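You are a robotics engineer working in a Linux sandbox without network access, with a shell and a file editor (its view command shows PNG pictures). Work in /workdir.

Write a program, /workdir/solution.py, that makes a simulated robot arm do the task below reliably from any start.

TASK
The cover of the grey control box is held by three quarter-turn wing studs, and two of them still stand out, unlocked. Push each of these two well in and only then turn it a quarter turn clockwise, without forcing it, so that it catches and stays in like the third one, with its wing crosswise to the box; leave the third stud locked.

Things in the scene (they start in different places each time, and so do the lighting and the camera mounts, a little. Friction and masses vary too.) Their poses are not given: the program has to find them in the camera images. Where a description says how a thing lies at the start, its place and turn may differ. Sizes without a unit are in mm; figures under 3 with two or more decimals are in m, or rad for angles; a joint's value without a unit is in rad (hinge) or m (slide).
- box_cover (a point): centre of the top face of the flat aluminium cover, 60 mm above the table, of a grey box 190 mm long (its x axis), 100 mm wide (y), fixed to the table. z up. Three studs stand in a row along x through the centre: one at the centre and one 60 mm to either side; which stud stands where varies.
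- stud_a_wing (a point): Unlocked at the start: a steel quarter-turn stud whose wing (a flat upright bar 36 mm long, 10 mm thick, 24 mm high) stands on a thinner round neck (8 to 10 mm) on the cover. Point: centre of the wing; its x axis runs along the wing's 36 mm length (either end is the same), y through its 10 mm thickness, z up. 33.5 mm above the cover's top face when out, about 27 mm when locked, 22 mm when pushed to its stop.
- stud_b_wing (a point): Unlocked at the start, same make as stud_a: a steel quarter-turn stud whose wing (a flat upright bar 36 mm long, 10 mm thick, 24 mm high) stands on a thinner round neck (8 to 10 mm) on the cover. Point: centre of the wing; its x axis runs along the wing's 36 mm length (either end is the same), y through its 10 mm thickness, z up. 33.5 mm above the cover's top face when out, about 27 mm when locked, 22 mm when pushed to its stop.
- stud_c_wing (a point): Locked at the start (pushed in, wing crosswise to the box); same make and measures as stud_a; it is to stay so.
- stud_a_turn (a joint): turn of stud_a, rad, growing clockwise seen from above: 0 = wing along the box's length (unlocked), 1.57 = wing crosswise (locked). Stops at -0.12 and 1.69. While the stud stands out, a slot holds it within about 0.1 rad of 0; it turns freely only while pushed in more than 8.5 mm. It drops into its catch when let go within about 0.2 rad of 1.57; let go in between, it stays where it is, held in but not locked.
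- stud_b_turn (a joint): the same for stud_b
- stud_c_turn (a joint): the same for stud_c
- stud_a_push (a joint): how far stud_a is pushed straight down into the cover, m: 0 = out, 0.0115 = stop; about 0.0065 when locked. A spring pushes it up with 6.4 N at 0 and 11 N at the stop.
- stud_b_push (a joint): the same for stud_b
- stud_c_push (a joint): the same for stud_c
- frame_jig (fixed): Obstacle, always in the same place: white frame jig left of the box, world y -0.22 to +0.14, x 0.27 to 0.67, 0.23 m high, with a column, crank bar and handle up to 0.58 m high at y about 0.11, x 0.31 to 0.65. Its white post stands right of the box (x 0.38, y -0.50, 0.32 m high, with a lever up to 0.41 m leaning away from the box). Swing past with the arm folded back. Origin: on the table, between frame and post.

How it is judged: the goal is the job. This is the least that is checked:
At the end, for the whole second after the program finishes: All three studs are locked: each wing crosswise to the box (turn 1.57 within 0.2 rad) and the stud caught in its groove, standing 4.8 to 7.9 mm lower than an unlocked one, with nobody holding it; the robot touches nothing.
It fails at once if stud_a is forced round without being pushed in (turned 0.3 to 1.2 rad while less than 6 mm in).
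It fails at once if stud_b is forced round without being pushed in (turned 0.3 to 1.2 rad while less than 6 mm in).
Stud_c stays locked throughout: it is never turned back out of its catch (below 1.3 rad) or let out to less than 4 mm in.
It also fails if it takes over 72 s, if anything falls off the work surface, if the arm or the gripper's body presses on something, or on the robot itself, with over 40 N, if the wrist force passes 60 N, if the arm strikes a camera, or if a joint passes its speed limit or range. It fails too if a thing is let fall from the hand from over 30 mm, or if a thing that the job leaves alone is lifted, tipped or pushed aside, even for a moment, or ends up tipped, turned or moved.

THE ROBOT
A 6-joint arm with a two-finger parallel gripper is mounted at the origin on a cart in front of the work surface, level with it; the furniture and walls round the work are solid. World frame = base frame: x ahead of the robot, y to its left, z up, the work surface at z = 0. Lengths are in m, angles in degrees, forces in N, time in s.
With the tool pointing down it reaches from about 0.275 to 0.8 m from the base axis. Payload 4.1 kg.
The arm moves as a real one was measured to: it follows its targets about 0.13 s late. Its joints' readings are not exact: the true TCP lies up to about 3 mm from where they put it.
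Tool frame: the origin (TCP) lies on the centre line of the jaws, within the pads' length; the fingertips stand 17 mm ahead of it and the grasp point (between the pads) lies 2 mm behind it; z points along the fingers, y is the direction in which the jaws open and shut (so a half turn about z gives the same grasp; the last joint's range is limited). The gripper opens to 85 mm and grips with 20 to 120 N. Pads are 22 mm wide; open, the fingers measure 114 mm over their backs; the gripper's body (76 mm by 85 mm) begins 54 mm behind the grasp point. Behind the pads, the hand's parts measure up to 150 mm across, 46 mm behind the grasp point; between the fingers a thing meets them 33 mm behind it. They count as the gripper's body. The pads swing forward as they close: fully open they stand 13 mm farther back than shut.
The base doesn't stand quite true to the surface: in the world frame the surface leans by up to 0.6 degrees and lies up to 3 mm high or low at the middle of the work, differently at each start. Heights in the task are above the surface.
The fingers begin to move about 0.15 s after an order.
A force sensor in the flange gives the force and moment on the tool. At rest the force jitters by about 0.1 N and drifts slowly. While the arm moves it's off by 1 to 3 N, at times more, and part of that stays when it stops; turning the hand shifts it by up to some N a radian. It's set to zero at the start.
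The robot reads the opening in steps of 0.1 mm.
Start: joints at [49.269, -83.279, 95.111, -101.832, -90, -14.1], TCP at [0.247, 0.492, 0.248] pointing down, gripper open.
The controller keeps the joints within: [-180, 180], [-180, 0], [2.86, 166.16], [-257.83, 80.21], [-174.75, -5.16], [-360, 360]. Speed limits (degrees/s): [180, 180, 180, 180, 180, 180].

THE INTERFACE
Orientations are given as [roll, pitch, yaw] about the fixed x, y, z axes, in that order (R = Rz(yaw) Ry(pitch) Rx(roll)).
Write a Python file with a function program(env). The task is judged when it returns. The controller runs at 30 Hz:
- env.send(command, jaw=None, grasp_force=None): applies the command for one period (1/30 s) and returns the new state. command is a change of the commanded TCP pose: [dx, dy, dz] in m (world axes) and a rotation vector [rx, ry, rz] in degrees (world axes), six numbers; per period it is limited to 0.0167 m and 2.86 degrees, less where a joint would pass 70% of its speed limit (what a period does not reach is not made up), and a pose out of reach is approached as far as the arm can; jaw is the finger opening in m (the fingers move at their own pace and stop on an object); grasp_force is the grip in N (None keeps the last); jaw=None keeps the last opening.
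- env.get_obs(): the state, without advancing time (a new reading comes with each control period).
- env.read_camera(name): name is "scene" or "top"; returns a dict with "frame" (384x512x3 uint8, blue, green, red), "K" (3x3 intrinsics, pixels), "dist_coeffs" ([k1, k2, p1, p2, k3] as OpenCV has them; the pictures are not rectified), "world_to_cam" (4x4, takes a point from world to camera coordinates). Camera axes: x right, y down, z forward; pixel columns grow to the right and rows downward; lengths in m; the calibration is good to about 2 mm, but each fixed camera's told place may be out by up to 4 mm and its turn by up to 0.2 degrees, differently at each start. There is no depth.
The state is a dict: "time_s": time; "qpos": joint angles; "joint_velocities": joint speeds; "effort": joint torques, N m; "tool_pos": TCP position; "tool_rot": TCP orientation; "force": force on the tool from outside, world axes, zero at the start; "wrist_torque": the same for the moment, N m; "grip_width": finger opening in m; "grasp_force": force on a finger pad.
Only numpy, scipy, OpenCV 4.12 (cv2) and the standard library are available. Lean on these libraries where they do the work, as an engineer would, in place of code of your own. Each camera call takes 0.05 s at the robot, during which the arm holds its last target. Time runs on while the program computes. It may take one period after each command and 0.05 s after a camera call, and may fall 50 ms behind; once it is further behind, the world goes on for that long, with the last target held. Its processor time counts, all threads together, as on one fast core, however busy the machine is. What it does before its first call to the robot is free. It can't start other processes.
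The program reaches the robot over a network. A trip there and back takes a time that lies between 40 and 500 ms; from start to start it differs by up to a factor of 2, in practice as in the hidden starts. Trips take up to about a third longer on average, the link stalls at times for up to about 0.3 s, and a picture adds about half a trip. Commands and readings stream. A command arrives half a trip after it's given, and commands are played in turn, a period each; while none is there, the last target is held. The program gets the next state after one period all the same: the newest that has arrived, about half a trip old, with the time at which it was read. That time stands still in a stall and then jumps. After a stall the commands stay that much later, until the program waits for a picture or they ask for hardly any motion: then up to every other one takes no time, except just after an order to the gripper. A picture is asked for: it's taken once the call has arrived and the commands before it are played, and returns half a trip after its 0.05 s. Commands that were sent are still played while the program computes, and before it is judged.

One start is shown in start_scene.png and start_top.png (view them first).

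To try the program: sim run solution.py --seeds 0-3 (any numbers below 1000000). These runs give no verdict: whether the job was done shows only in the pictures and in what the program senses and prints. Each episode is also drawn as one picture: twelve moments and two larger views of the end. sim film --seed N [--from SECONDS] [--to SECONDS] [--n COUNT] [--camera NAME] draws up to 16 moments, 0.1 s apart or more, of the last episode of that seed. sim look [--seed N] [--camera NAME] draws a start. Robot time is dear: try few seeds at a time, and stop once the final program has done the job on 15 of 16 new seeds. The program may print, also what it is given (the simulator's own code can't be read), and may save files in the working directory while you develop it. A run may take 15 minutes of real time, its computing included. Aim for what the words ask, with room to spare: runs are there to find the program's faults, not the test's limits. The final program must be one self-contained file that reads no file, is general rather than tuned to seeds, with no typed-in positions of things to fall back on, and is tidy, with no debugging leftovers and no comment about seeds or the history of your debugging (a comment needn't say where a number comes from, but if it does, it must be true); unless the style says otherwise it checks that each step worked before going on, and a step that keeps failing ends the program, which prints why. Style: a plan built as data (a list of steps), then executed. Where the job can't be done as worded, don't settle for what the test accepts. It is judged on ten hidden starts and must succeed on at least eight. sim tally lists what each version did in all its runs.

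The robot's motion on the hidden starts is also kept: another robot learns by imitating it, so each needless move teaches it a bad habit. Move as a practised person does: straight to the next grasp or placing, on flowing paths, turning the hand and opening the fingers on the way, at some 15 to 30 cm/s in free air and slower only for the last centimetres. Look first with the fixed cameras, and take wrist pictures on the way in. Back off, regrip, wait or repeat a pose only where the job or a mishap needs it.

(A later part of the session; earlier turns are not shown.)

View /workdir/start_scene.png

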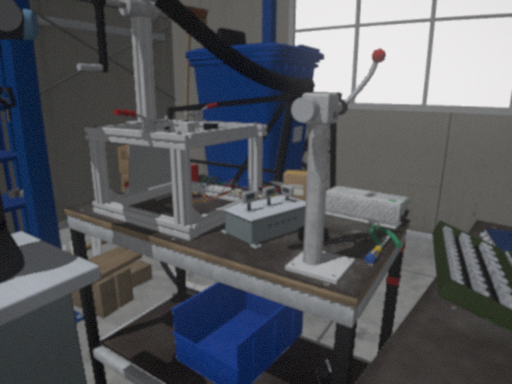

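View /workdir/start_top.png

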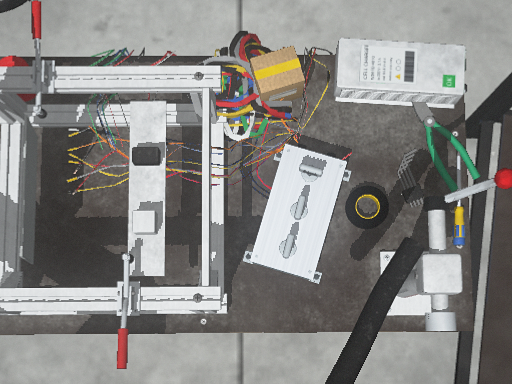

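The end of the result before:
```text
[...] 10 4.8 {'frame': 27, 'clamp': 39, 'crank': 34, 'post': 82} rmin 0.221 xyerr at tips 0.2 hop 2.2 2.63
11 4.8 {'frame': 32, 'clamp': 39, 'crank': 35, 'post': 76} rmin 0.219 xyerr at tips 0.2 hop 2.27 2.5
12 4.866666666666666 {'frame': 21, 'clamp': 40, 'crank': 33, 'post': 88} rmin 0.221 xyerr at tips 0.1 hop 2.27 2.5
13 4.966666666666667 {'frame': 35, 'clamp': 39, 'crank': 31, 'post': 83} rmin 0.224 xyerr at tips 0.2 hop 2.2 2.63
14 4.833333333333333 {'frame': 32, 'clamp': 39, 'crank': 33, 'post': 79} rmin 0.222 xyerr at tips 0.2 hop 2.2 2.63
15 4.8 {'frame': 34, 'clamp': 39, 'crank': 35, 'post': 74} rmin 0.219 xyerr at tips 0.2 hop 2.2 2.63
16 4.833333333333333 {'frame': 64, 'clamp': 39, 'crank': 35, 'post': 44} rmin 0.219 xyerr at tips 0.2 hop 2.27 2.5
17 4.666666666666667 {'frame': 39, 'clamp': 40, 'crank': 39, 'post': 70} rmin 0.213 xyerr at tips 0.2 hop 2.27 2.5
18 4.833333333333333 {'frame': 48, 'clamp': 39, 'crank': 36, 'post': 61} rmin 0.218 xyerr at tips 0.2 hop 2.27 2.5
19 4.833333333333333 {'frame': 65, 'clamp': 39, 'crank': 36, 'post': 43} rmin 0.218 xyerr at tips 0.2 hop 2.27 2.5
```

```bash
cd /workdir; cat > wrap.txt <<'E'

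import pickle, time, os
_program = program
_run_step = run_step
TAG=['']
def run_step(step):
    TAG[0]=step.action.__name__
    return _run_step(step)
class _Env:
    def __init__(s,env): s.env=env; s.L=[]; s.p=None
    def get_obs(s):
        o=s.env.get_obs()
        if s.p is None: s.p=np.r_[o['tool_pos'],o['tool_rot'][2]]
        return o
    def read_camera(s,n): return s.env.read_camera(n)
    def send(s,c,jaw=None,grasp_force=None):
        o=s.env.send(c,jaw=jaw,grasp_force=grasp_force); s.p=s.p+[*c[:3],c[5]]
        j=JOB[0]
        s.L.append(dict(o,p=s.p,jaw=jaw,tag=TAG[0],F=o['force']-j.arm.zero_force,T=o['wrist_torque'][2]-j.arm.zero_torque,ax=None if j.axis is None else j.axis.x.copy(),off=j.offset.copy(),outz=j.out_z)); return o
JOB=[None]
_init=Job.__init__
def _i(s,e): JOB[0]=s; _init(s,e)
Job.__init__=_i
def program(env):
    e=_Env(env)
    try: _program(e)
    finally:
        f=f'{int(time.time()*1000)}_{os.getpid()}_{len(e.L)}'
        pickle.dump(e.L,open(f'/workdir/logs/{f}.pkl','wb')); print('LOG',f)
E
cat > dev.sh <<'E'
mkdir -p logs; cat solution.py ${2:-/dev/null} wrap.txt > dev.py; sim run dev.py --seeds $1 > log.txt; cat log.txt | grep -v 'LOG\|printed'
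python3 - <<'P'
import re,os
for s,f in re.findall(r'seed (\d+): .*?LOG (\S+)',open('log.txt').read(),re.S):
    if os.path.exists(f'logs/{f}.pkl'): os.rename(f'logs/{f}.pkl',f'logs/s{s}.pkl')
P
E
cat > show.py <<'E'
import pickle,numpy as np,sys
np.set_printoptions(precision=1,suppress=True,linewidth=200,floatmode='fixed')
L=pickle.load(open(f'logs/s{sys.argv[1]}.pkl','rb')); n=int(sys.argv[2]); a=int(sys.argv[3]) if len(sys.argv)>3 else 0; b=int(sys.argv[4]) if len(sys.argv)>4 else 9999
for i,l in enumerate(L):
    if a<=i<b and (i%(n*3 if l['tag']=='reach' and l['p'][2]>.11 else n)==0 or l['tag']!=L[i-1]['tag']): print(i,l['tag'],'%.2f'%l['time_s'],l['p']*[1e3,1e3,1e3,1],(l['tool_pos']-l['p'][:3])*1e3,'%.1f'%l['tool_rot'][2],'j %.1f %.1f %.1f'%((l['jaw'] or 0)*1e3,l['grip_width']*1e3,l['grasp_force']),l['F'],'%.2f'%l['T'],'' if l['ax'] is None else l['ax']*1e3)
E
bash dev.sh 0; bash dev.sh 12; python3 show.py 12 3
```

```text
seed 0: ran (25.67 s)
  peaks (forces smoothed over 0.04 s; joint_speed as a share of its limit): {'wrist_N': 11.99, 'joint_speed': 0.45}
    Trying again to push the farther stud in: the stud does not follow the hand.
    Trying again to push the farther stud in: the stud does not follow the hand.
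    Stopped, could not push the farther stud in: the stud does not follow the hand.
seed 0 drawn, picture: /workdir/pics/film_22_0.png
1 run
seed 12: ran (21.32 s)
  peaks (forces smoothed over 0.04 s; joint_speed as a share of its limit): {'wrist_N': 10.63, 'joint_speed': 0.56}
    Trying again to push the nearer stud in: the stud does not follow the hand.
    Trying again to push the nearer stud in: the stud does not follow the hand.
    Stopped, could not push the nearer stud in: the stud does not follow the hand.
seed 12 drawn, picture: /workdir/pics/film_23_12.png
1 run
0 reach 0.17 [246.1 489.5 248.8  63.6] [ 0.5  2.2 -0.5] 63.4 j 36.0 85.4 0.0 [-0.2 -0.1  0.2] 0.00 
9 reach 0.47 [238.2 451.0 258.2  67.2] [ 6.4 31.8 -7.9] 64.2 j 36.0 74.3 0.0 [-0.8  0.4 -0.2] 0.01 
18 reach 0.78 [224.5 374.6 276.6  74.3] [  9.9  54.7 -12.9] 69.2 j 36.0 36.1 0.0 [-0.3  2.9 -1.0] -0.02 
27 reach 1.07 [213.8 297.4 294.7  81.6] [  7.9  55.4 -12.5] 76.4 j 36.0 36.0 0.0 [-1.2  0.5 -0.7] -0.00 
36 reach 1.37 [207.1 219.6 312.0  89.0] [  5.2  57.8 -12.5] 83.5 j 36.0 36.0 0.0 [-0.5 -0.9  1.6] 0.01 
45 reach 1.68 [206.2 141.5 328.1  96.5] [  0.9  55.8 -11.1] 91.1 j 36.0 36.0 0.0 [-1.4 -1.2  0.6] -0.02 
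54 reach 1.98 [213.6  63.4 342.1 104.1] [-5.2 55.8 -9.7] 98.7 j 36.0 36.0 0.0 [ 0.2  0.7 -0.5] -0.02 
63 reach 2.27 [231.9 -13.2 352.7 111.8] [-13.3  55.1  -7.2] 106.3 j 36.0 36.0 0.0 [ 0.1 -0.1  0.1] 0.02 
72 reach 2.57 [262.2 -86.7 358.5 119.3] [-22.8  55.0  -3.8] 113.7 j 36.0 36.0 0.0 [-0.7 -0.0  0.4] 0.01 
81 reach 2.70 [ 302.5 -155.8  358.5  126.6] [-50.0  91.3  -1.2] 117.0 j 36.0 36.0 0.0 [-0.8  1.2 -2.1] 0.01 
90 reach 3.17 [ 351.2 -219.3  350.9  133.5] [-57.6  78.0   8.5] 125.1 j 36.0 36.0 0.0 [-0.3 -0.7 -0.6] 0.02 
99 reach 3.48 [ 405.6 -275.3  330.2  139.8] [-65.6  69.7  23.4] 132.0 j 36.0 36.0 0.0 [-0.7 -0.1 -1.2] 0.00 
108 reach 3.77 [ 455.7 -312.3  278.6  144.3] [-62.3  48.6  57.7] 138.5 j 36.0 36.0 0.0 [-1.5 -1.5  1.6] 0.03 
117 reach 4.07 [ 478.1 -315.7  203.9  145.1] [-33.4   9.9  90.6] 143.4 j 36.0 36.0 0.0 [-0.0  1.5  1.8] 0.01 
126 reach 4.37 [ 483.6 -314.3  146.8  145.1] [-9.1 -2.0 74.8] 145.1 j 36.0 36.0 0.0 [ 0.5  0.5 -0.8] 0.02 
135 reach 4.67 [ 484.4 -314.1  111.9  145.1] [-1.5 -0.5 46.0] 145.1 j 36.0 36.0 0.0 [ 0.5  0.1 -0.2] 0.02 
138 reach 4.77 [ 484.5 -314.1  105.3  145.1] [-0.7 -0.2 38.1] 145.1 j 36.0 36.0 0.0 [1.9 1.1 0.5] 0.02 
141 reach 4.88 [ 484.5 -314.1  101.2  145.1] [-0.3 -0.1 27.7] 145.1 j 36.0 36.0 0.0 [ 0.2 -0.4  0.6] 0.02 
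144 reach 4.97 [ 484.5 -314.1   99.7  145.1] [-0.1 -0.0 18.5] 145.1 j 36.0 36.0 0.0 [ 1.0 -0.6  0.5] 0.04 
147 reach 5.07 [ 484.5 -314.1   99.5  145.1] [-0.1  0.0 11.1] 145.1 j 0.0 36.0 0.0 [-0.5 -0.6 -0.2] 0.00 
150 reach 5.17 [ 484.5 -314.1   99.5  145.1] [-0.0  0.0  4.7] 145.1 j 0.0 36.0 0.0 [-0.3  1.0  0.2] -0.01 
153 reach 5.28 [ 484.5 -314.1   99.5  145.1] [-0.1  0.0  1.5] 145.1 j 0.0 36.0 0.0 [ 0.3 -0.2  0.0] -0.02 
154 grip 5.31 [ 484.5 -314.1   99.5  145.1] [-0.0  0.0  0.9] 145.1 j 35.3 36.0 0.0 [-0.9  0.3  0.1] -0.01 
156 grip 5.38 [ 484.5 -314.1   99.5  145.1] [-0.0  0.0  0.3] 145.1 j 34.0 36.0 0.0 [ 0.2 -0.2  0.2] 0.01 
159 grip 5.47 [ 484.5 -314.1   99.5  145.1] [-0.0  0.0  0.0] 145.1 j 32.0 36.0 0.0 [-0.1 -0.1  0.0] 0.01 
162 grip 5.58 [ 484.5 -314.1   99.5  145.1] [-0.0  0.0  0.0] 145.1 j 30.0 35.4 0.0 [ 0.3 -0.3 -0.1] -0.01 
165 grip 5.67 [ 484.5 -314.1   99.5  145.1] [ 0.0 -0.0  0.0] 145.1 j 28.0 33.4 0.0 [-0.4  0.0 -0.0] -0.01 
168 grip 5.78 [ 484.5 -314.1   99.5  145.1] [-0.0 -0.0 -0.0] 145.1 j 26.0 31.4 0.0 [-0.3 -0.1 -0.1] 0.01 
171 grip 5.88 [ 484.5 -314.1   99.5  145.1] [-0.0  0.0 -0.0] 145.1 j 24.0 29.5 0.0 [-0.1 -0.1 -0.1] -0.01 
174 grip 5.97 [ 484.5 -314.1   99.5  145.1] [ 0.0 -0.0 -0.0] 145.1 j 22.0 27.4 0.0 [0.1 0.1 0.1] 0.00 
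177 grip 6.08 [ 484.5 -314.1   99.5  145.1] [-0.0 -0.0 -0.0] 145.1 j 20.0 25.5 0.0 [ 0.3 -0.1 -0.2] 0.01 
180 grip 6.17 [ 484.5 -314.1   99.5  145.1] [-0.0 -0.0 -0.0] 145.1 j 18.0 23.4 0.0 [0.1 0.2 0.3] 0.00 
183 grip 6.27 [ 484.5 -314.1   99.5  145.1] [-0.0 -0.0 -0.0] 145.1 j 16.0 21.5 0.0 [ 0.1 -0.1  0.1] -0.01 
186 grip 6.38 [ 484.5 -314.1   99.5  145.1] [ 0.0 -0.0 -0.0] 145.1 j 14.0 19.4 0.0 [-0.1  0.1  0.4] 0.01 
189 grip 6.47 [ 484.5 -314.1   99.5  145.1] [-0.0 -0.0 -0.0] 145.1 j 12.0 17.5 0.0 [-0.1  0.2  0.2] 0.01 
192 grip 6.58 [ 484.5 -314.1   99.5  145.1] [-0.0  0.0 -0.0] 145.1 j 10.0 15.4 0.0 [ 0.0 -0.3  0.1] -0.00 
195 grip 6.67 [ 484.5 -314.1   99.5  145.1] [ 0.0 -0.0  0.0] 145.1 j 8.0 13.5 0.0 [ 0.3 -0.3 -0.0] 0.01 
198 grip 6.77 [ 484.5 -314.1   99.5  145.1] [ 0.0 -0.0  0.0] 145.1 j 6.0 11.4 0.0 [ 0.2 -0.3  0.3] 0.00 
201 grip 6.88 [ 484.6 -313.9   99.5  145.1] [-0.0 -0.1  0.0] 145.1 j 4.0 9.8 17.1 [0.9 1.6 0.7] 0.00 
203 push 6.94 [ 484.6 -313.9   99.4  145.1] [-0.1 -0.1  0.1] 145.1 j 0.0 9.6 20.9 [0.7 1.0 1.2] 0.01 [ 484.6 -313.9    0.0]
204 push 6.97 [ 484.6 -313.9   99.2  145.1] [-0.0 -0.1  0.4] 145.1 j 0.0 9.6 20.9 [0.5 1.1 0.9] 0.00 [ 484.6 -313.9    0.0]
207 push 7.08 [ 484.6 -313.9   97.6  145.1] [-0.0 -0.1  2.0] 145.1 j 0.0 9.2 45.7 [-0.1  0.8  1.7] -0.00 [ 484.6 -313.9   -0.0]
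210 push 7.17 [ 484.6 -313.9   95.0  145.1] [ 0.1 -0.1  4.5] 145.1 j 0.0 9.2 46.2 [-2.7  2.0  6.1] 0.01 [ 484.6 -313.9   -0.0]
213 push 7.28 [ 484.5 -313.8   92.3  145.1] [ 0.2 -0.1  6.1] 145.1 j 0.0 9.2 46.3 [-2.9  2.0  7.0] -0.00 [ 484.5 -313.9   -0.1]
216 push 7.38 [ 484.5 -313.9   90.0  145.1] [ 0.2 -0.1  6.3] 145.1 j 0.0 9.2 46.4 [-2.8  2.0  8.1] -0.00 [ 484.5 -313.9   -0.1]
219 push 7.47 [ 484.5 -313.9   88.8  145.1] [ 0.2 -0.1  5.1] 145.1 j 0.0 9.2 46.5 [-2.0  1.3  8.9] 0.02 [ 484.5 -313.9   -0.1]
222 push 7.57 [ 484.5 -313.9   88.7  145.1] [ 0.1 -0.1  2.8] 145.1 j 0.0 9.2 46.7 [-1.4  1.6  9.6] 0.01 [ 484.5 -313.9   -0.0]
225 push 7.67 [ 484.5 -313.9   88.7  145.1] [ 0.2 -0.2  1.3] 145.1 j 0.0 9.2 46.7 [-2.5  1.7  9.9] 0.02 [ 484.5 -313.9   -0.0]
228 push 7.78 [ 484.5 -313.9   88.7  145.1] [ 0.2 -0.2  0.8] 145.1 j 0.0 9.2 46.8 [-2.9  2.2 10.2] 0.01 [ 484.5 -313.9   -0.1]
231 push 7.88 [ 484.4 -313.9   88.7  145.1] [ 0.2 -0.2  0.7] 145.1 j 0.0 9.2 46.8 [-2.3  2.1 10.0] 0.01 [ 484.5 -313.9   -0.1]
234 push 7.97 [ 484.4 -313.9   88.7  145.1] [ 0.2 -0.2  0.7] 145.1 j 0.0 9.2 46.8 [-2.4  2.3 10.2] 0.02 [ 484.5 -313.9   -0.1]
237 push 8.07 [ 484.4 -313.9   88.7  145.1] [ 0.2 -0.2  0.7] 145.1 j 0.0 9.2 46.7 [-2.6  2.0 10.2] 0.01 [ 484.5 -313.9   -0.1]
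240 push 8.18 [ 484.4 -313.9   88.7  145.1] [ 0.2 -0.2  0.7] 145.1 j 0.0 9.2 46.8 [-2.4  2.1 10.3] 0.01 [ 484.5 -313.9   -0.1]
243 push 8.27 [ 484.4 -313.9   88.7  145.1] [ 0.2 -0.2  0.7] 145.1 j 0.0 9.2 46.7 [-2.1  2.2 10.0] 0.01 [ 484.5 -313.9   -0.1]
246 push 8.38 [ 484.4 -313.9   88.7  145.1] [ 0.2 -0.2  0.7] 145.1 j 0.0 9.2 46.7 [-2.4  2.2 10.1] 0.02 [ 484.5 -313.9   -0.1]
249 push 8.47 [ 484.4 -313.9   88.7  145.1] [ 0.2 -0.2  0.7] 145.1 j 0.0 9.2 46.8 [-2.8  2.2 10.1] 0.02 [ 484.5 -313.9   -0.1]
252 push 8.57 [ 484.4 -313.9   88.7  145.1] [ 0.2 -0.2  0.7] 145.1 j 0.0 9.2 46.8 [-2.4  2.5 10.2] 0.01 [ 484.5 -313.9   -0.1]
255 push 8.67 [ 484.5 -313.9   88.7  145.1] [ 0.2 -0.2  0.7] 145.1 j 0.0 9.2 46.7 [-2.5  2.1 10.1] 0.00 [ 484.5 -313.9   -0.1]
258 push 8.78 [ 484.4 -313.9   88.7  145.1] [ 0.2 -0.2  0.7] 145.1 j 0.0 9.2 46.7 [-2.5  2.2  9.8] 0.00 [ 484.5 -313.9   -0.1]
261 push 8.88 [ 484.4 -313.9   88.7  145.1] [ 0.2 -0.2  0.7] 145.1 j 0.0 9.2 46.8 [-2.7  2.3 10.2] 0.01 [ 484.5 -313.9   -0.1]
264 push 8.97 [ 484.4 -313.9   88.7  145.1] [ 0.2 -0.2  0.7] 145.1 j 0.0 9.2 46.7 [-2.6  2.3 10.2] 0.01 [ 484.5 -313.9   -0.1]
267 push 9.07 [ 484.4 -313.9   88.7  145.1] [ 0.2 -0.2  0.7] 145.1 j 0.0 9.2 46.7 [-2.5  2.5 10.1] 0.01 [ 484.5 -313.9   -0.1]
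270 push 9.18 [ 484.4 -313.9   88.7  145.1] [ 0.2 -0.2  0.7] 145.1 j 0.0 9.2 46.7 [-2.5  2.2 10.1] 0.01 [ 484.5 -313.9   -0.1]
273 push 9.27 [ 484.4 -313.9   88.7  145.1] [ 0.2 -0.2  0.7] 145.1 j 0.0 9.2 46.7 [-2.2  2.2 10.3] 0.02 [ 484.5 -313.9   -0.1]
276 push 9.38 [ 484.5 -313.9   88.7  145.1] [ 0.2 -0.2  0.7] 145.1 j 0.0 9.2 46.7 [-2.8  2.2 10.3] 0.01 [ 484.5 -313.9   -0.1]
279 push 9.47 [ 484.4 -313.9   88.7  145.1] [ 0.2 -0.2  0.7] 145.1 j 0.0 9.2 46.7 [-2.3  2.6 10.3] 0.01 [ 484.5 -313.9   -0.1]
282 push 9.57 [ 484.5 -313.9   89.2  145.1] [ 0.2 -0.2  0.2] 145.1 j 0.0 9.2 46.7 [-2.5  2.2 10.3] -0.00 [ 484.5 -313.9   -0.1]
285 push 9.68 [ 484.5 -313.9   91.4  145.1] [ 0.2 -0.2 -2.0] 145.1 j 0.0 9.2 46.7 [-2.2  2.1 10.0] 0.01 [ 484.5 -313.9   -0.1]
288 push 9.78 [ 484.4 -313.9   94.7  145.1] [ 0.2 -0.1 -4.8] 145.1 j 0.0 9.2 46.7 [-2.4  2.4  9.2] 0.00 [ 484.5 -313.9   -0.1]
291 push 9.87 [ 484.4 -313.9   97.7  145.1] [ 0.2 -0.2 -6.1] 145.1 j 0.0 9.2 46.7 [-1.9  1.8  8.4] 0.02 [ 484.5 -313.9   -0.1]
294 push 9.97 [ 484.4 -313.9   99.4  145.1] [ 0.2 -0.1 -4.7] 145.1 j 0.0 9.2 46.6 [-2.1  2.7  6.7] -0.02 [ 484.5 -313.9   -0.1]
297 push 10.07 [ 484.4 -313.9   99.5  145.1] [ 0.1 -0.1 -1.9] 145.1 j 0.0 9.2 46.5 [-1.6  2.1  5.9] -0.01 [ 484.5 -313.9   -0.1]
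300 push 10.18 [ 484.4 -313.9   99.5  145.1] [ 0.1 -0.1 -0.2] 145.1 j 0.0 9.2 46.4 [-1.3  1.8  4.8] 0.00 [ 484.5 -313.9   -0.1]
303 push 10.28 [ 484.4 -313.9   99.5  145.1] [ 0.1 -0.1  0.1] 145.1 j 0.0 9.2 45.7 [ 0.8  0.1 -0.6] 0.00 [ 484.5 -313.9   -0.1]
306 push 10.38 [ 484.4 -313.9   99.5  145.1] [ 0.1 -0.1  0.1] 145.1 j 0.0 9.2 45.6 [ 1.0 -0.0 -0.6] -0.01 [ 484.5 -313.9   -0.1]
309 push 10.47 [ 484.4 -313.9   99.5  145.1] [ 0.0 -0.0  0.0] 145.1 j 0.0 13.9 0.0 [ 0.6  0.8 -1.1] 0.01 [ 484.5 -313.9   -0.1]
312 push 10.57 [ 484.4 -313.9   99.5  145.1] [ 0.0 -0.0 -0.0] 145.1 j 34.0 30.0 0.0 [0.4 0.2 0.1] -0.00 [ 484.5 -313.9   -0.1]
315 push 10.67 [ 484.4 -313.9   99.5  145.1] [ 0.0 -0.0  0.0] 145.1 j 32.0 36.0 0.0 [ 0.2 -0.3 -0.0] 0.00 [ 484.5 -313.9   -0.1]
318 push 10.78 [ 484.4 -313.9   99.5  145.1] [ 0.0 -0.0 -0.0] 145.1 j 30.0 34.9 0.0 [-0.1  0.4 -0.1] -0.00 [ 484.5 -313.9   -0.1]
321 push 10.88 [ 484.4 -313.9   99.5  145.1] [-0.0  0.0 -0.0] 145.1 j 28.0 32.9 0.0 [ 0.1 -0.1 -0.2] 0.00 [ 484.5 -313.9   -0.1]
324 push 10.97 [ 484.4 -313.9   99.5  145.1] [-0.0 -0.0 -0.0] 145.1 j 26.0 31.1 0.0 [-0.0 -0.2 -0.1] 0.00 [ 484.5 -313.9   -0.1]
327 push 11.07 [ 484.4 -313.9   99.5  145.1] [-0.0 -0.0 -0.0] 145.1 j 24.0 28.9 0.0 [ 0.2  0.7 -0.2] 0.01 [ 484.5 -313.9   -0.1]
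330 push 11.18 [ 484.4 -313.9   99.5  145.1] [ 0.0 -0.0 -0.0] 145.1 j 22.0 26.9 0.0 [-0.3  0.2  0.0] 0.00 [ 484.5 -313.9   -0.1]
333 push 11.28 [ 484.4 -313.9   99.5  145.1] [ 0.0 -0.0 -0.0] 145.1 j 20.0 24.9 0.0 [-0.4 -0.1 -0.2] -0.00 [ 484.5 -313.9   -0.1]
336 push 11.38 [ 484.4 -313.9   99.5  145.1] [ 0.0 -0.0 -0.0] 145.1 j 18.0 22.9 0.0 [ 0.2 -0.0 -0.1] -0.00 [ 484.5 -313.9   -0.1]
339 push 11.47 [ 484.4 -313.9   99.5  145.1] [ 0.0 -0.0 -0.0] 145.1 j 16.0 20.9 0.0 [-0.2 -0.0  0.1] 0.00 [ 484.5 -313.9   -0.1]
342 push 11.57 [ 484.4 -313.9   99.5  145.1] [-0.0 -0.0 -0.0] 145.1 j 14.0 18.9 0.0 [-0.1  0.0  0.3] -0.00 [ 484.5 -313.9   -0.1]
345 push 11.68 [ 484.4 -313.9   99.5  145.1] [ 0.0 -0.0 -0.0] 145.1 j 12.0 16.9 0.0 [ 0.3 -0.1 -0.2] -0.01 [ 484.5 -313.9   -0.1]
348 push 11.78 [ 484.4 -313.9   99.5  145.1] [ 0.0 -0.0 -0.0] 145.1 j 10.0 14.9 0.0 [ 0.0 -0.3 -0.1] -0.01 [ 484.5 -313.9   -0.1]
351 push 11.88 [ 484.4 -313.9   99.5  145.1] [ 0.0 -0.0  0.0] 145.1 j 8.0 12.9 0.0 [0.1 0.4 0.1] -0.02 [ 484.5 -313.9   -0.1]
354 push 11.97 [ 484.4 -313.9   99.5  145.1] [-0.0 -0.0 -0.0] 145.1 j 6.0 11.0 0.0 [-0.1  0.2  0.2] 0.00 [ 484.5 -313.9   -0.1]
357 push 12.07 [ 484.4 -313.9   99.5  145.1] [ 0.0 -0.0  0.0] 145.1 j 0.0 9.6 20.9 [-0.4  0.4  0.9] 0.00 [ 484.5 -313.9   -0.1]
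360 push 12.17 [ 484.4 -313.9   98.8  145.1] [ 0.0 -0.0  0.8] 145.1 j 0.0 9.3 43.0 [-0.6  1.2  1.5] 0.01 [ 484.4 -313.9   -0.0]
363 push 12.28 [ 484.4 -313.8   96.8  145.1] [ 0.0 -0.1  2.8] 145.1 j 0.0 9.3 43.2 [-0.9  1.0  3.4] 0.02 [ 484.4 -313.8   -0.0]
366 push 12.38 [ 484.4 -313.8   94.1  145.1] [ 0.1 -0.1  5.0] 145.1 j 0.0 9.3 43.5 [-2.7  1.8  5.9] 0.01 [ 484.4 -313.8   -0.0]
369 push 12.47 [ 484.3 -313.8   91.4  145.1] [ 0.2 -0.1  6.0] 145.1 j 0.0 9.3 43.6 [-2.7  2.5  7.5] 0.00 [ 484.4 -313.8   -0.1]
372 push 12.57 [ 484.3 -313.7   89.4  145.1] [ 0.2 -0.2  5.7] 145.1 j 0.0 9.3 43.7 [-2.8  2.4  8.8] -0.02 [ 484.4 -313.8   -0.1]
375 push 12.67 [ 484.3 -313.7   88.7  145.1] [ 0.2 -0.2  3.9] 145.1 j 0.0 9.3 43.9 [-2.3  2.5 10.0] -0.01 [ 484.4 -313.8   -0.1]
378 push 12.78 [ 484.3 -313.7   88.7  145.1] [ 0.2 -0.2  1.8] 145.1 j 0.0 9.3 44.0 [-2.6  2.2 11.0] -0.01 [ 484.3 -313.8   -0.1]
381 push 12.87 [ 484.3 -313.7   88.7  145.1] [ 0.2 -0.2  1.0] 145.1 j 0.0 9.3 44.0 [-2.1  2.2 11.0] -0.01 [ 484.4 -313.8   -0.1]
384 push 12.97 [ 484.3 -313.7   88.7  145.1] [ 0.2 -0.2  0.7] 145.1 j 0.0 9.3 44.1 [-2.3  2.5 10.7] -0.02 [ 484.4 -313.8   -0.1]
387 push 13.07 [ 484.3 -313.7   88.7  145.1] [ 0.2 -0.2  0.7] 145.1 j 0.0 9.3 44.1 [-2.3  3.1 10.9] -0.01 [ 484.4 -313.7   -0.1]
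390 push 13.18 [ 484.3 -313.7   88.7  145.1] [ 0.2 -0.2  0.7] 145.1 j 0.0 9.3 44.1 [-2.4  3.1 11.2] -0.02 [ 484.4 -313.7   -0.1]
393 push 13.28 [ 484.3 -313.7   88.7  145.1] [ 0.2 -0.2  0.7] 145.1 j 0.0 9.3 44.1 [-2.8  2.7 11.3] -0.03 [ 484.4 -313.7   -0.1]
396 push 13.38 [ 484.3 -313.7   88.7  145.1] [ 0.2 -0.2  0.7] 145.1 j 0.0 9.3 44.1 [-3.1  2.8 11.1] -0.03 [ 484.4 -313.7   -0.1]
399 push 13.47 [ 484.3 -313.7   88.7  145.1] [ 0.2 -0.2  0.7] 145.1 j 0.0 9.3 44.1 [-2.8  3.0 10.9] -0.02 [ 484.4 -313.7   -0.1]
402 push 13.57 [ 484.3 -313.7   88.7  145.1] [ 0.2 -0.2  0.7] 145.1 j 0.0 9.3 44.1 [-2.5  2.3 11.1] -0.03 [ 484.4 -313.7   -0.1]
405 push 13.68 [ 484.3 -313.7   88.7  145.1] [ 0.2 -0.2  0.7] 145.1 j 0.0 9.3 44.1 [-2.8  2.6 10.5] -0.02 [ 484.4 -313.7   -0.1]
408 push 13.78 [ 484.3 -313.7   88.7  145.1] [ 0.2 -0.2  0.7] 145.1 j 0.0 9.3 44.1 [-2.9  2.7 11.0] -0.02 [ 484.4 -313.7   -0.1]
411 push 13.88 [ 484.3 -313.6   88.7  145.1] [ 0.2 -0.2  0.7] 145.1 j 0.0 9.3 44.1 [-2.5  3.0 11.1] -0.02 [ 484.4 -313.7   -0.1]
414 push 13.97 [ 484.3 -313.6   88.7  145.1] [ 0.2 -0.2  0.7] 145.1 j 0.0 9.3 44.1 [-2.4  2.7 11.0] -0.02 [ 484.4 -313.7   -0.1]
417 push 14.07 [ 484.3 -313.7   88.7  145.1] [ 0.2 -0.2  0.7] 145.1 j 0.0 9.3 44.1 [-2.7  3.1 10.8] -0.02 [ 484.4 -313.7   -0.1]
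420 push 14.18 [ 484.3 -313.7   88.7  145.1] [ 0.2 -0.2  0.7] 145.1 j 0.0 9.3 44.1 [-3.1  2.3 11.0] -0.02 [ 484.4 -313.7   -0.1]
423 push 14.27 [ 484.3 -313.7   88.7  145.1] [ 0.2 -0.2  0.7] 145.1 j 0.0 9.3 44.1 [-2.5  2.6 10.9] -0.02 [ 484.4 -313.7   -0.1]
426 push 14.38 [ 484.3 -313.6   88.7  145.1] [ 0.2 -0.2  0.7] 145.1 j 0.0 9.3 44.1 [-2.9  2.5 11.5] -0.03 [ 484.4 -313.7   -0.1]
429 push 14.47 [ 484.3 -313.6   88.7  145.1] [ 0.2 -0.2  0.7] 145.1 j 0.0 9.3 44.1 [-3.0  2.7 10.9] -0.02 [ 484.4 -313.7   -0.1]
432 push 14.57 [ 484.3 -313.6   88.7  145.1] [ 0.2 -0.2  0.7] 145.1 j 0.0 9.3 44.1 [-3.0  2.6 11.2] -0.02 [ 484.4 -313.7   -0.1]
435 push 14.68 [ 484.3 -313.6   88.7  145.1] [ 0.2 -0.2  0.7] 145.1 j 0.0 9.3 44.1 [-2.4  2.5 10.9] -0.02 [ 484.4 -313.7   -0.1]
438 push 14.78 [ 484.3 -313.6   89.7  145.1] [ 0.2 -0.2 -0.3] 145.1 j 0.0 9.3 44.1 [-3.1  2.6 11.1] -0.01 [ 484.4 -313.7   -0.1]
441 push 14.88 [ 484.3 -313.6   92.4  145.1] [ 0.2 -0.2 -3.0] 145.1 j 0.0 9.3 44.0 [-2.7  2.4 10.7] -0.02 [ 484.4 -313.7   -0.1]
444 push 14.97 [ 484.3 -313.7   95.8  145.1] [ 0.2 -0.2 -5.5] 145.1 j 0.0 9.3 44.0 [-2.5  1.4  9.6] 0.00 [ 484.4 -313.7   -0.1]
447 push 15.07 [ 484.3 -313.7   98.5  145.1] [ 0.2 -0.1 -6.0] 145.1 j 0.0 9.3 44.0 [-2.4  0.8  8.3] 0.02 [ 484.4 -313.7   -0.1]
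450 push 15.17 [ 484.3 -313.7   99.5  145.1] [ 0.2 -0.1 -4.3] 145.1 j 0.0 9.3 43.9 [-2.9  2.4  7.0] -0.01 [ 484.4 -313.7   -0.1]
453 push 15.28 [ 484.3 -313.7   99.5  145.1] [ 0.2 -0.1 -1.4] 145.1 j 0.0 9.3 43.8 [-2.4  1.2  6.8] 0.01 [ 484.4 -313.7   -0.1]
456 push 15.38 [ 484.3 -313.7   99.5  145.1] [ 0.1 -0.1 -0.0] 145.1 j 36.0 9.3 43.8 [-1.7  1.3  6.1] 0.01 [ 484.4 -313.8   -0.1]
459 push 15.47 [ 484.3 -313.7   99.5  145.1] [ 0.1 -0.1  0.1] 145.1 j 0.0 9.3 42.9 [ 1.1 -0.5  0.7] -0.00 [ 484.4 -313.8   -0.1]
462 push 15.57 [ 484.3 -313.7   99.5  145.1] [ 0.1 -0.1  0.1] 145.1 j 0.0 9.3 42.9 [ 1.3 -0.6  0.5] 0.00 [ 484.4 -313.8   -0.1]
465 push 15.68 [ 484.3 -313.7   99.5  145.1] [-0.0 -0.0 -0.0] 145.1 j 35.3 18.8 0.0 [-0.0  0.6  0.3] -0.00 [ 484.4 -313.8   -0.1]
468 push 15.78 [ 484.3 -313.7   99.5  145.1] [ 0.0 -0.0 -0.0] 145.1 j 33.3 33.7 0.0 [ 0.3  0.5 -0.2] -0.00 [ 484.4 -313.8   -0.1]
471 push 15.88 [ 484.3 -313.7   99.5  145.1] [ 0.0 -0.0 -0.0] 145.1 j 31.3 36.0 0.0 [ 0.1 -0.4 -0.4] 0.00 [ 484.4 -313.8   -0.1]
474 push 15.97 [ 484.3 -313.7   99.5  145.1] [ 0.0 -0.0 -0.0] 145.1 j 29.3 34.5 0.0 [-0.2 -0.1 -0.2] -0.01 [ 484.4 -313.8   -0.1]
477 push 16.07 [ 484.3 -313.7   99.5  145.1] [ 0.0 -0.0 -0.0] 145.1 j 27.3 32.4 0.0 [-0.1  0.4 -0.1] -0.01 [ 484.4 -313.8   -0.1]
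480 push 16.18 [ 484.3 -313.7   99.5  145.1] [ 0.0 -0.0 -0.0] 145.1 j 25.3 30.5 0.0 [-0.3 -0.4  0.4] 0.01 [ 484.4 -313.8   -0.1]
483 push 16.27 [ 484.3 -313.7   99.5  145.1] [ 0.0 -0.0 -0.0] 145.1 j 23.3 28.4 0.0 [-0.2  0.0  0.3] -0.00 [ 484.4 -313.8   -0.1]
486 push 16.38 [ 484.3 -313.7   99.5  145.1] [ 0.0  0.0 -0.0] 145.1 j 21.3 26.3 0.0 [ 0.2 -0.1 -0.0] 0.01 [ 484.4 -313.8   -0.1]
489 push 16.48 [ 484.3 -313.7   99.5  145.1] [ 0.0 -0.0  0.0] 145.1 j 19.3 24.4 0.0 [-0.1 -0.1 -0.3] -0.00 [ 484.4 -313.8   -0.1]
492 push 16.57 [ 484.3 -313.7   99.5  145.1] [-0.0 -0.0 -0.0] 145.1 j 17.3 22.3 0.0 [-0.1  0.4 -0.1] -0.01 [ 484.4 -313.8   -0.1]
495 push 16.68 [ 484.3 -313.7   99.5  145.1] [-0.0 -0.0 -0.0] 145.1 j 15.3 20.4 0.0 [-0.1 -0.0  0.1] -0.01 [ 484.4 -313.8   -0.1]
498 push 16.77 [ 484.3 -313.7   99.5  145.1] [-0.0 -0.0 -0.0] 145.1 j 13.3 18.8 0.0 [0.4 0.3 0.1] -0.01 [ 484.4 -313.8   -0.1]
501 push 16.87 [ 484.3 -313.7   99.5  145.1] [ 0.0 -0.0 -0.0] 145.1 j 11.3 16.7 0.0 [ 0.2 -0.1  0.2] -0.00 [ 484.4 -313.8   -0.1]
504 push 16.98 [ 484.3 -313.7   99.5  145.1] [-0.0 -0.0 -0.0] 145.1 j 9.3 14.4 0.0 [-0.1 -0.1  0.2] 0.00 [ 484.4 -313.8   -0.1]
507 push 17.07 [ 484.3 -313.7   99.5  145.1] [-0.0 -0.0 -0.0] 145.1 j 7.3 12.4 0.0 [0.0 0.1 0.1] 0.01 [ 484.4 -313.8   -0.1]
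510 push 17.18 [ 484.3 -313.7   99.5  145.1] [-0.0 -0.0 -0.0] 145.1 j 5.3 10.4 0.0 [ 0.1 -0.2  0.0] 0.00 [ 484.4 -313.8   -0.1]
513 push 17.27 [ 484.2 -313.8   99.5  145.1] [0.1 0.0 0.1] 145.1 j 0.0 9.6 20.9 [-0.6  0.2  0.8] 0.00 [ 484.4 -313.8   -0.1]
516 push 17.38 [ 484.2 -313.7   98.8  145.1] [ 0.1 -0.0  0.8] 145.1 j 0.0 9.2 45.7 [-1.4  1.2  1.7] 0.01 [ 484.2 -313.7   -0.0]
519 push 17.47 [ 484.2 -313.7   96.8  145.1] [ 0.1 -0.1  2.8] 145.1 j 0.0 9.2 45.8 [-1.2  0.6  2.9] -0.00 [ 484.2 -313.7   -0.0]
522 push 17.57 [ 484.2 -313.7   94.1  145.1] [ 0.1 -0.1  5.1] 145.1 j 0.0 9.2 46.2 [-2.1  2.0  6.6] 0.01 [ 484.2 -313.7   -0.0]
525 push 17.67 [ 484.1 -313.7   91.4  145.1] [ 0.2 -0.1  6.3] 145.1 j 0.0 9.2 46.3 [-2.5  1.2  7.5] 0.03 [ 484.2 -313.7   -0.0]
528 push 17.77 [ 484.1 -313.7   89.4  145.1] [ 0.2 -0.1  6.0] 145.1 j 0.0 9.2 46.5 [-2.9  1.7  8.2] 0.00 [ 484.2 -313.7   -0.0]
531 push 17.88 [ 484.1 -313.7   88.7  145.1] [ 0.2 -0.1  3.9] 145.1 j 0.0 9.2 46.6 [-3.0  1.4  9.2] 0.01 [ 484.1 -313.7   -0.1]
534 push 17.98 [ 484.1 -313.7   88.7  145.1] [ 0.2 -0.1  1.9] 145.1 j 0.0 9.2 46.8 [-1.6  1.7 11.0] 0.01 [ 484.2 -313.7   -0.1]
537 push 18.07 [ 484.1 -313.7   88.7  145.1] [ 0.2 -0.1  0.9] 145.1 j 0.0 9.2 46.8 [-2.2  2.3 10.8] -0.00 [ 484.2 -313.7   -0.0]
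540 push 18.18 [ 484.1 -313.7   88.7  145.1] [ 0.2 -0.2  0.7] 145.1 j 0.0 9.2 46.9 [-2.4  2.3 10.9] 0.01 [ 484.2 -313.7   -0.1]
543 push 18.27 [ 484.1 -313.6   88.7  145.1] [ 0.2 -0.2  0.7] 145.1 j 0.0 9.2 46.9 [-2.7  2.4 10.5] -0.01 [ 484.2 -313.7   -0.1]
546 push 18.38 [ 484.1 -313.6   88.7  145.1] [ 0.2 -0.2  0.7] 145.1 j 0.0 9.2 46.9 [-2.7  2.4 10.5] -0.00 [ 484.2 -313.6   -0.1]
549 push 18.47 [ 484.1 -313.6   88.7  145.1] [ 0.2 -0.2  0.7] 145.1 j 0.0 9.2 46.9 [-2.7  2.5 10.9] -0.00 [ 484.2 -313.6   -0.1]
552 push 18.57 [ 484.2 -313.6   88.7  145.1] [ 0.2 -0.2  0.7] 145.1 j 0.0 9.2 46.8 [-2.6  2.2 10.5] -0.01 [ 484.2 -313.6   -0.1]
555 push 18.68 [ 484.2 -313.6   88.7  145.1] [ 0.2 -0.2  0.7] 145.1 j 0.0 9.2 46.8 [-2.4  2.1 10.9] -0.00 [ 484.2 -313.6   -0.1]
558 push 18.77 [ 484.2 -313.6   88.7  145.1] [ 0.2 -0.2  0.7] 145.1 j 0.0 9.2 46.8 [-2.8  2.4 10.5] 0.00 [ 484.2 -313.6   -0.1]
561 push 18.88 [ 484.2 -313.6   88.7  145.1] [ 0.2 -0.2  0.7] 145.1 j 0.0 9.2 46.9 [-2.6  2.4 10.8] -0.00 [ 484.2 -313.6   -0.1]
564 push 18.97 [ 484.2 -313.6   88.7  145.1] [ 0.2 -0.2  0.7] 145.1 j 0.0 9.2 46.9 [-2.5  2.4 10.8] -0.01 [ 484.2 -313.6   -0.1]
567 push 19.07 [ 484.2 -313.5   88.7  145.1] [ 0.2 -0.2  0.7] 145.1 j 0.0 9.2 46.9 [-2.5  2.0 10.6] -0.01 [ 484.2 -313.6   -0.1]
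570 push 19.18 [ 484.2 -313.6   88.7  145.1] [ 0.2 -0.2  0.7] 145.1 j 0.0 9.2 46.9 [-2.6  2.3 10.7] -0.00 [ 484.2 -313.6   -0.1]
573 push 19.27 [ 484.2 -313.6   88.7  145.1] [ 0.2 -0.2  0.7] 145.1 j 0.0 9.2 46.9 [-2.6  2.0 10.9] -0.01 [ 484.2 -313.6   -0.1]
576 push 19.38 [ 484.2 -313.6   88.7  145.1] [ 0.2 -0.2  0.7] 145.1 j 0.0 9.2 46.9 [-2.4  2.3 10.7] -0.00 [ 484.2 -313.6   -0.1]
579 push 19.48 [ 484.2 -313.6   88.7  145.1] [ 0.2 -0.2  0.7] 145.1 j 0.0 9.2 46.9 [-2.6  2.1 10.8] -0.00 [ 484.2 -313.6   -0.1]
582 push 19.57 [ 484.2 -313.5   88.7  145.1] [ 0.2 -0.2  0.7] 145.1 j 0.0 9.2 46.9 [-2.7  2.1 10.9] 0.01 [ 484.2 -313.6   -0.1]
585 push 19.67 [ 484.2 -313.5   88.7  145.1] [ 0.2 -0.2  0.7] 145.1 j 0.0 9.2 46.9 [-2.3  2.2 10.7] -0.00 [ 484.2 -313.6   -0.1]
588 push 19.77 [ 484.2 -313.6   88.7  145.1] [ 0.2 -0.2  0.7] 145.1 j 0.0 9.2 46.9 [-2.4  2.4 10.7] -0.00 [ 484.2 -313.6   -0.1]
591 push 19.88 [ 484.2 -313.6   88.7  145.1] [ 0.2 -0.2  0.7] 145.1 j 0.0 9.2 46.9 [-2.5  2.2 10.3] -0.01 [ 484.2 -313.6   -0.1]
```

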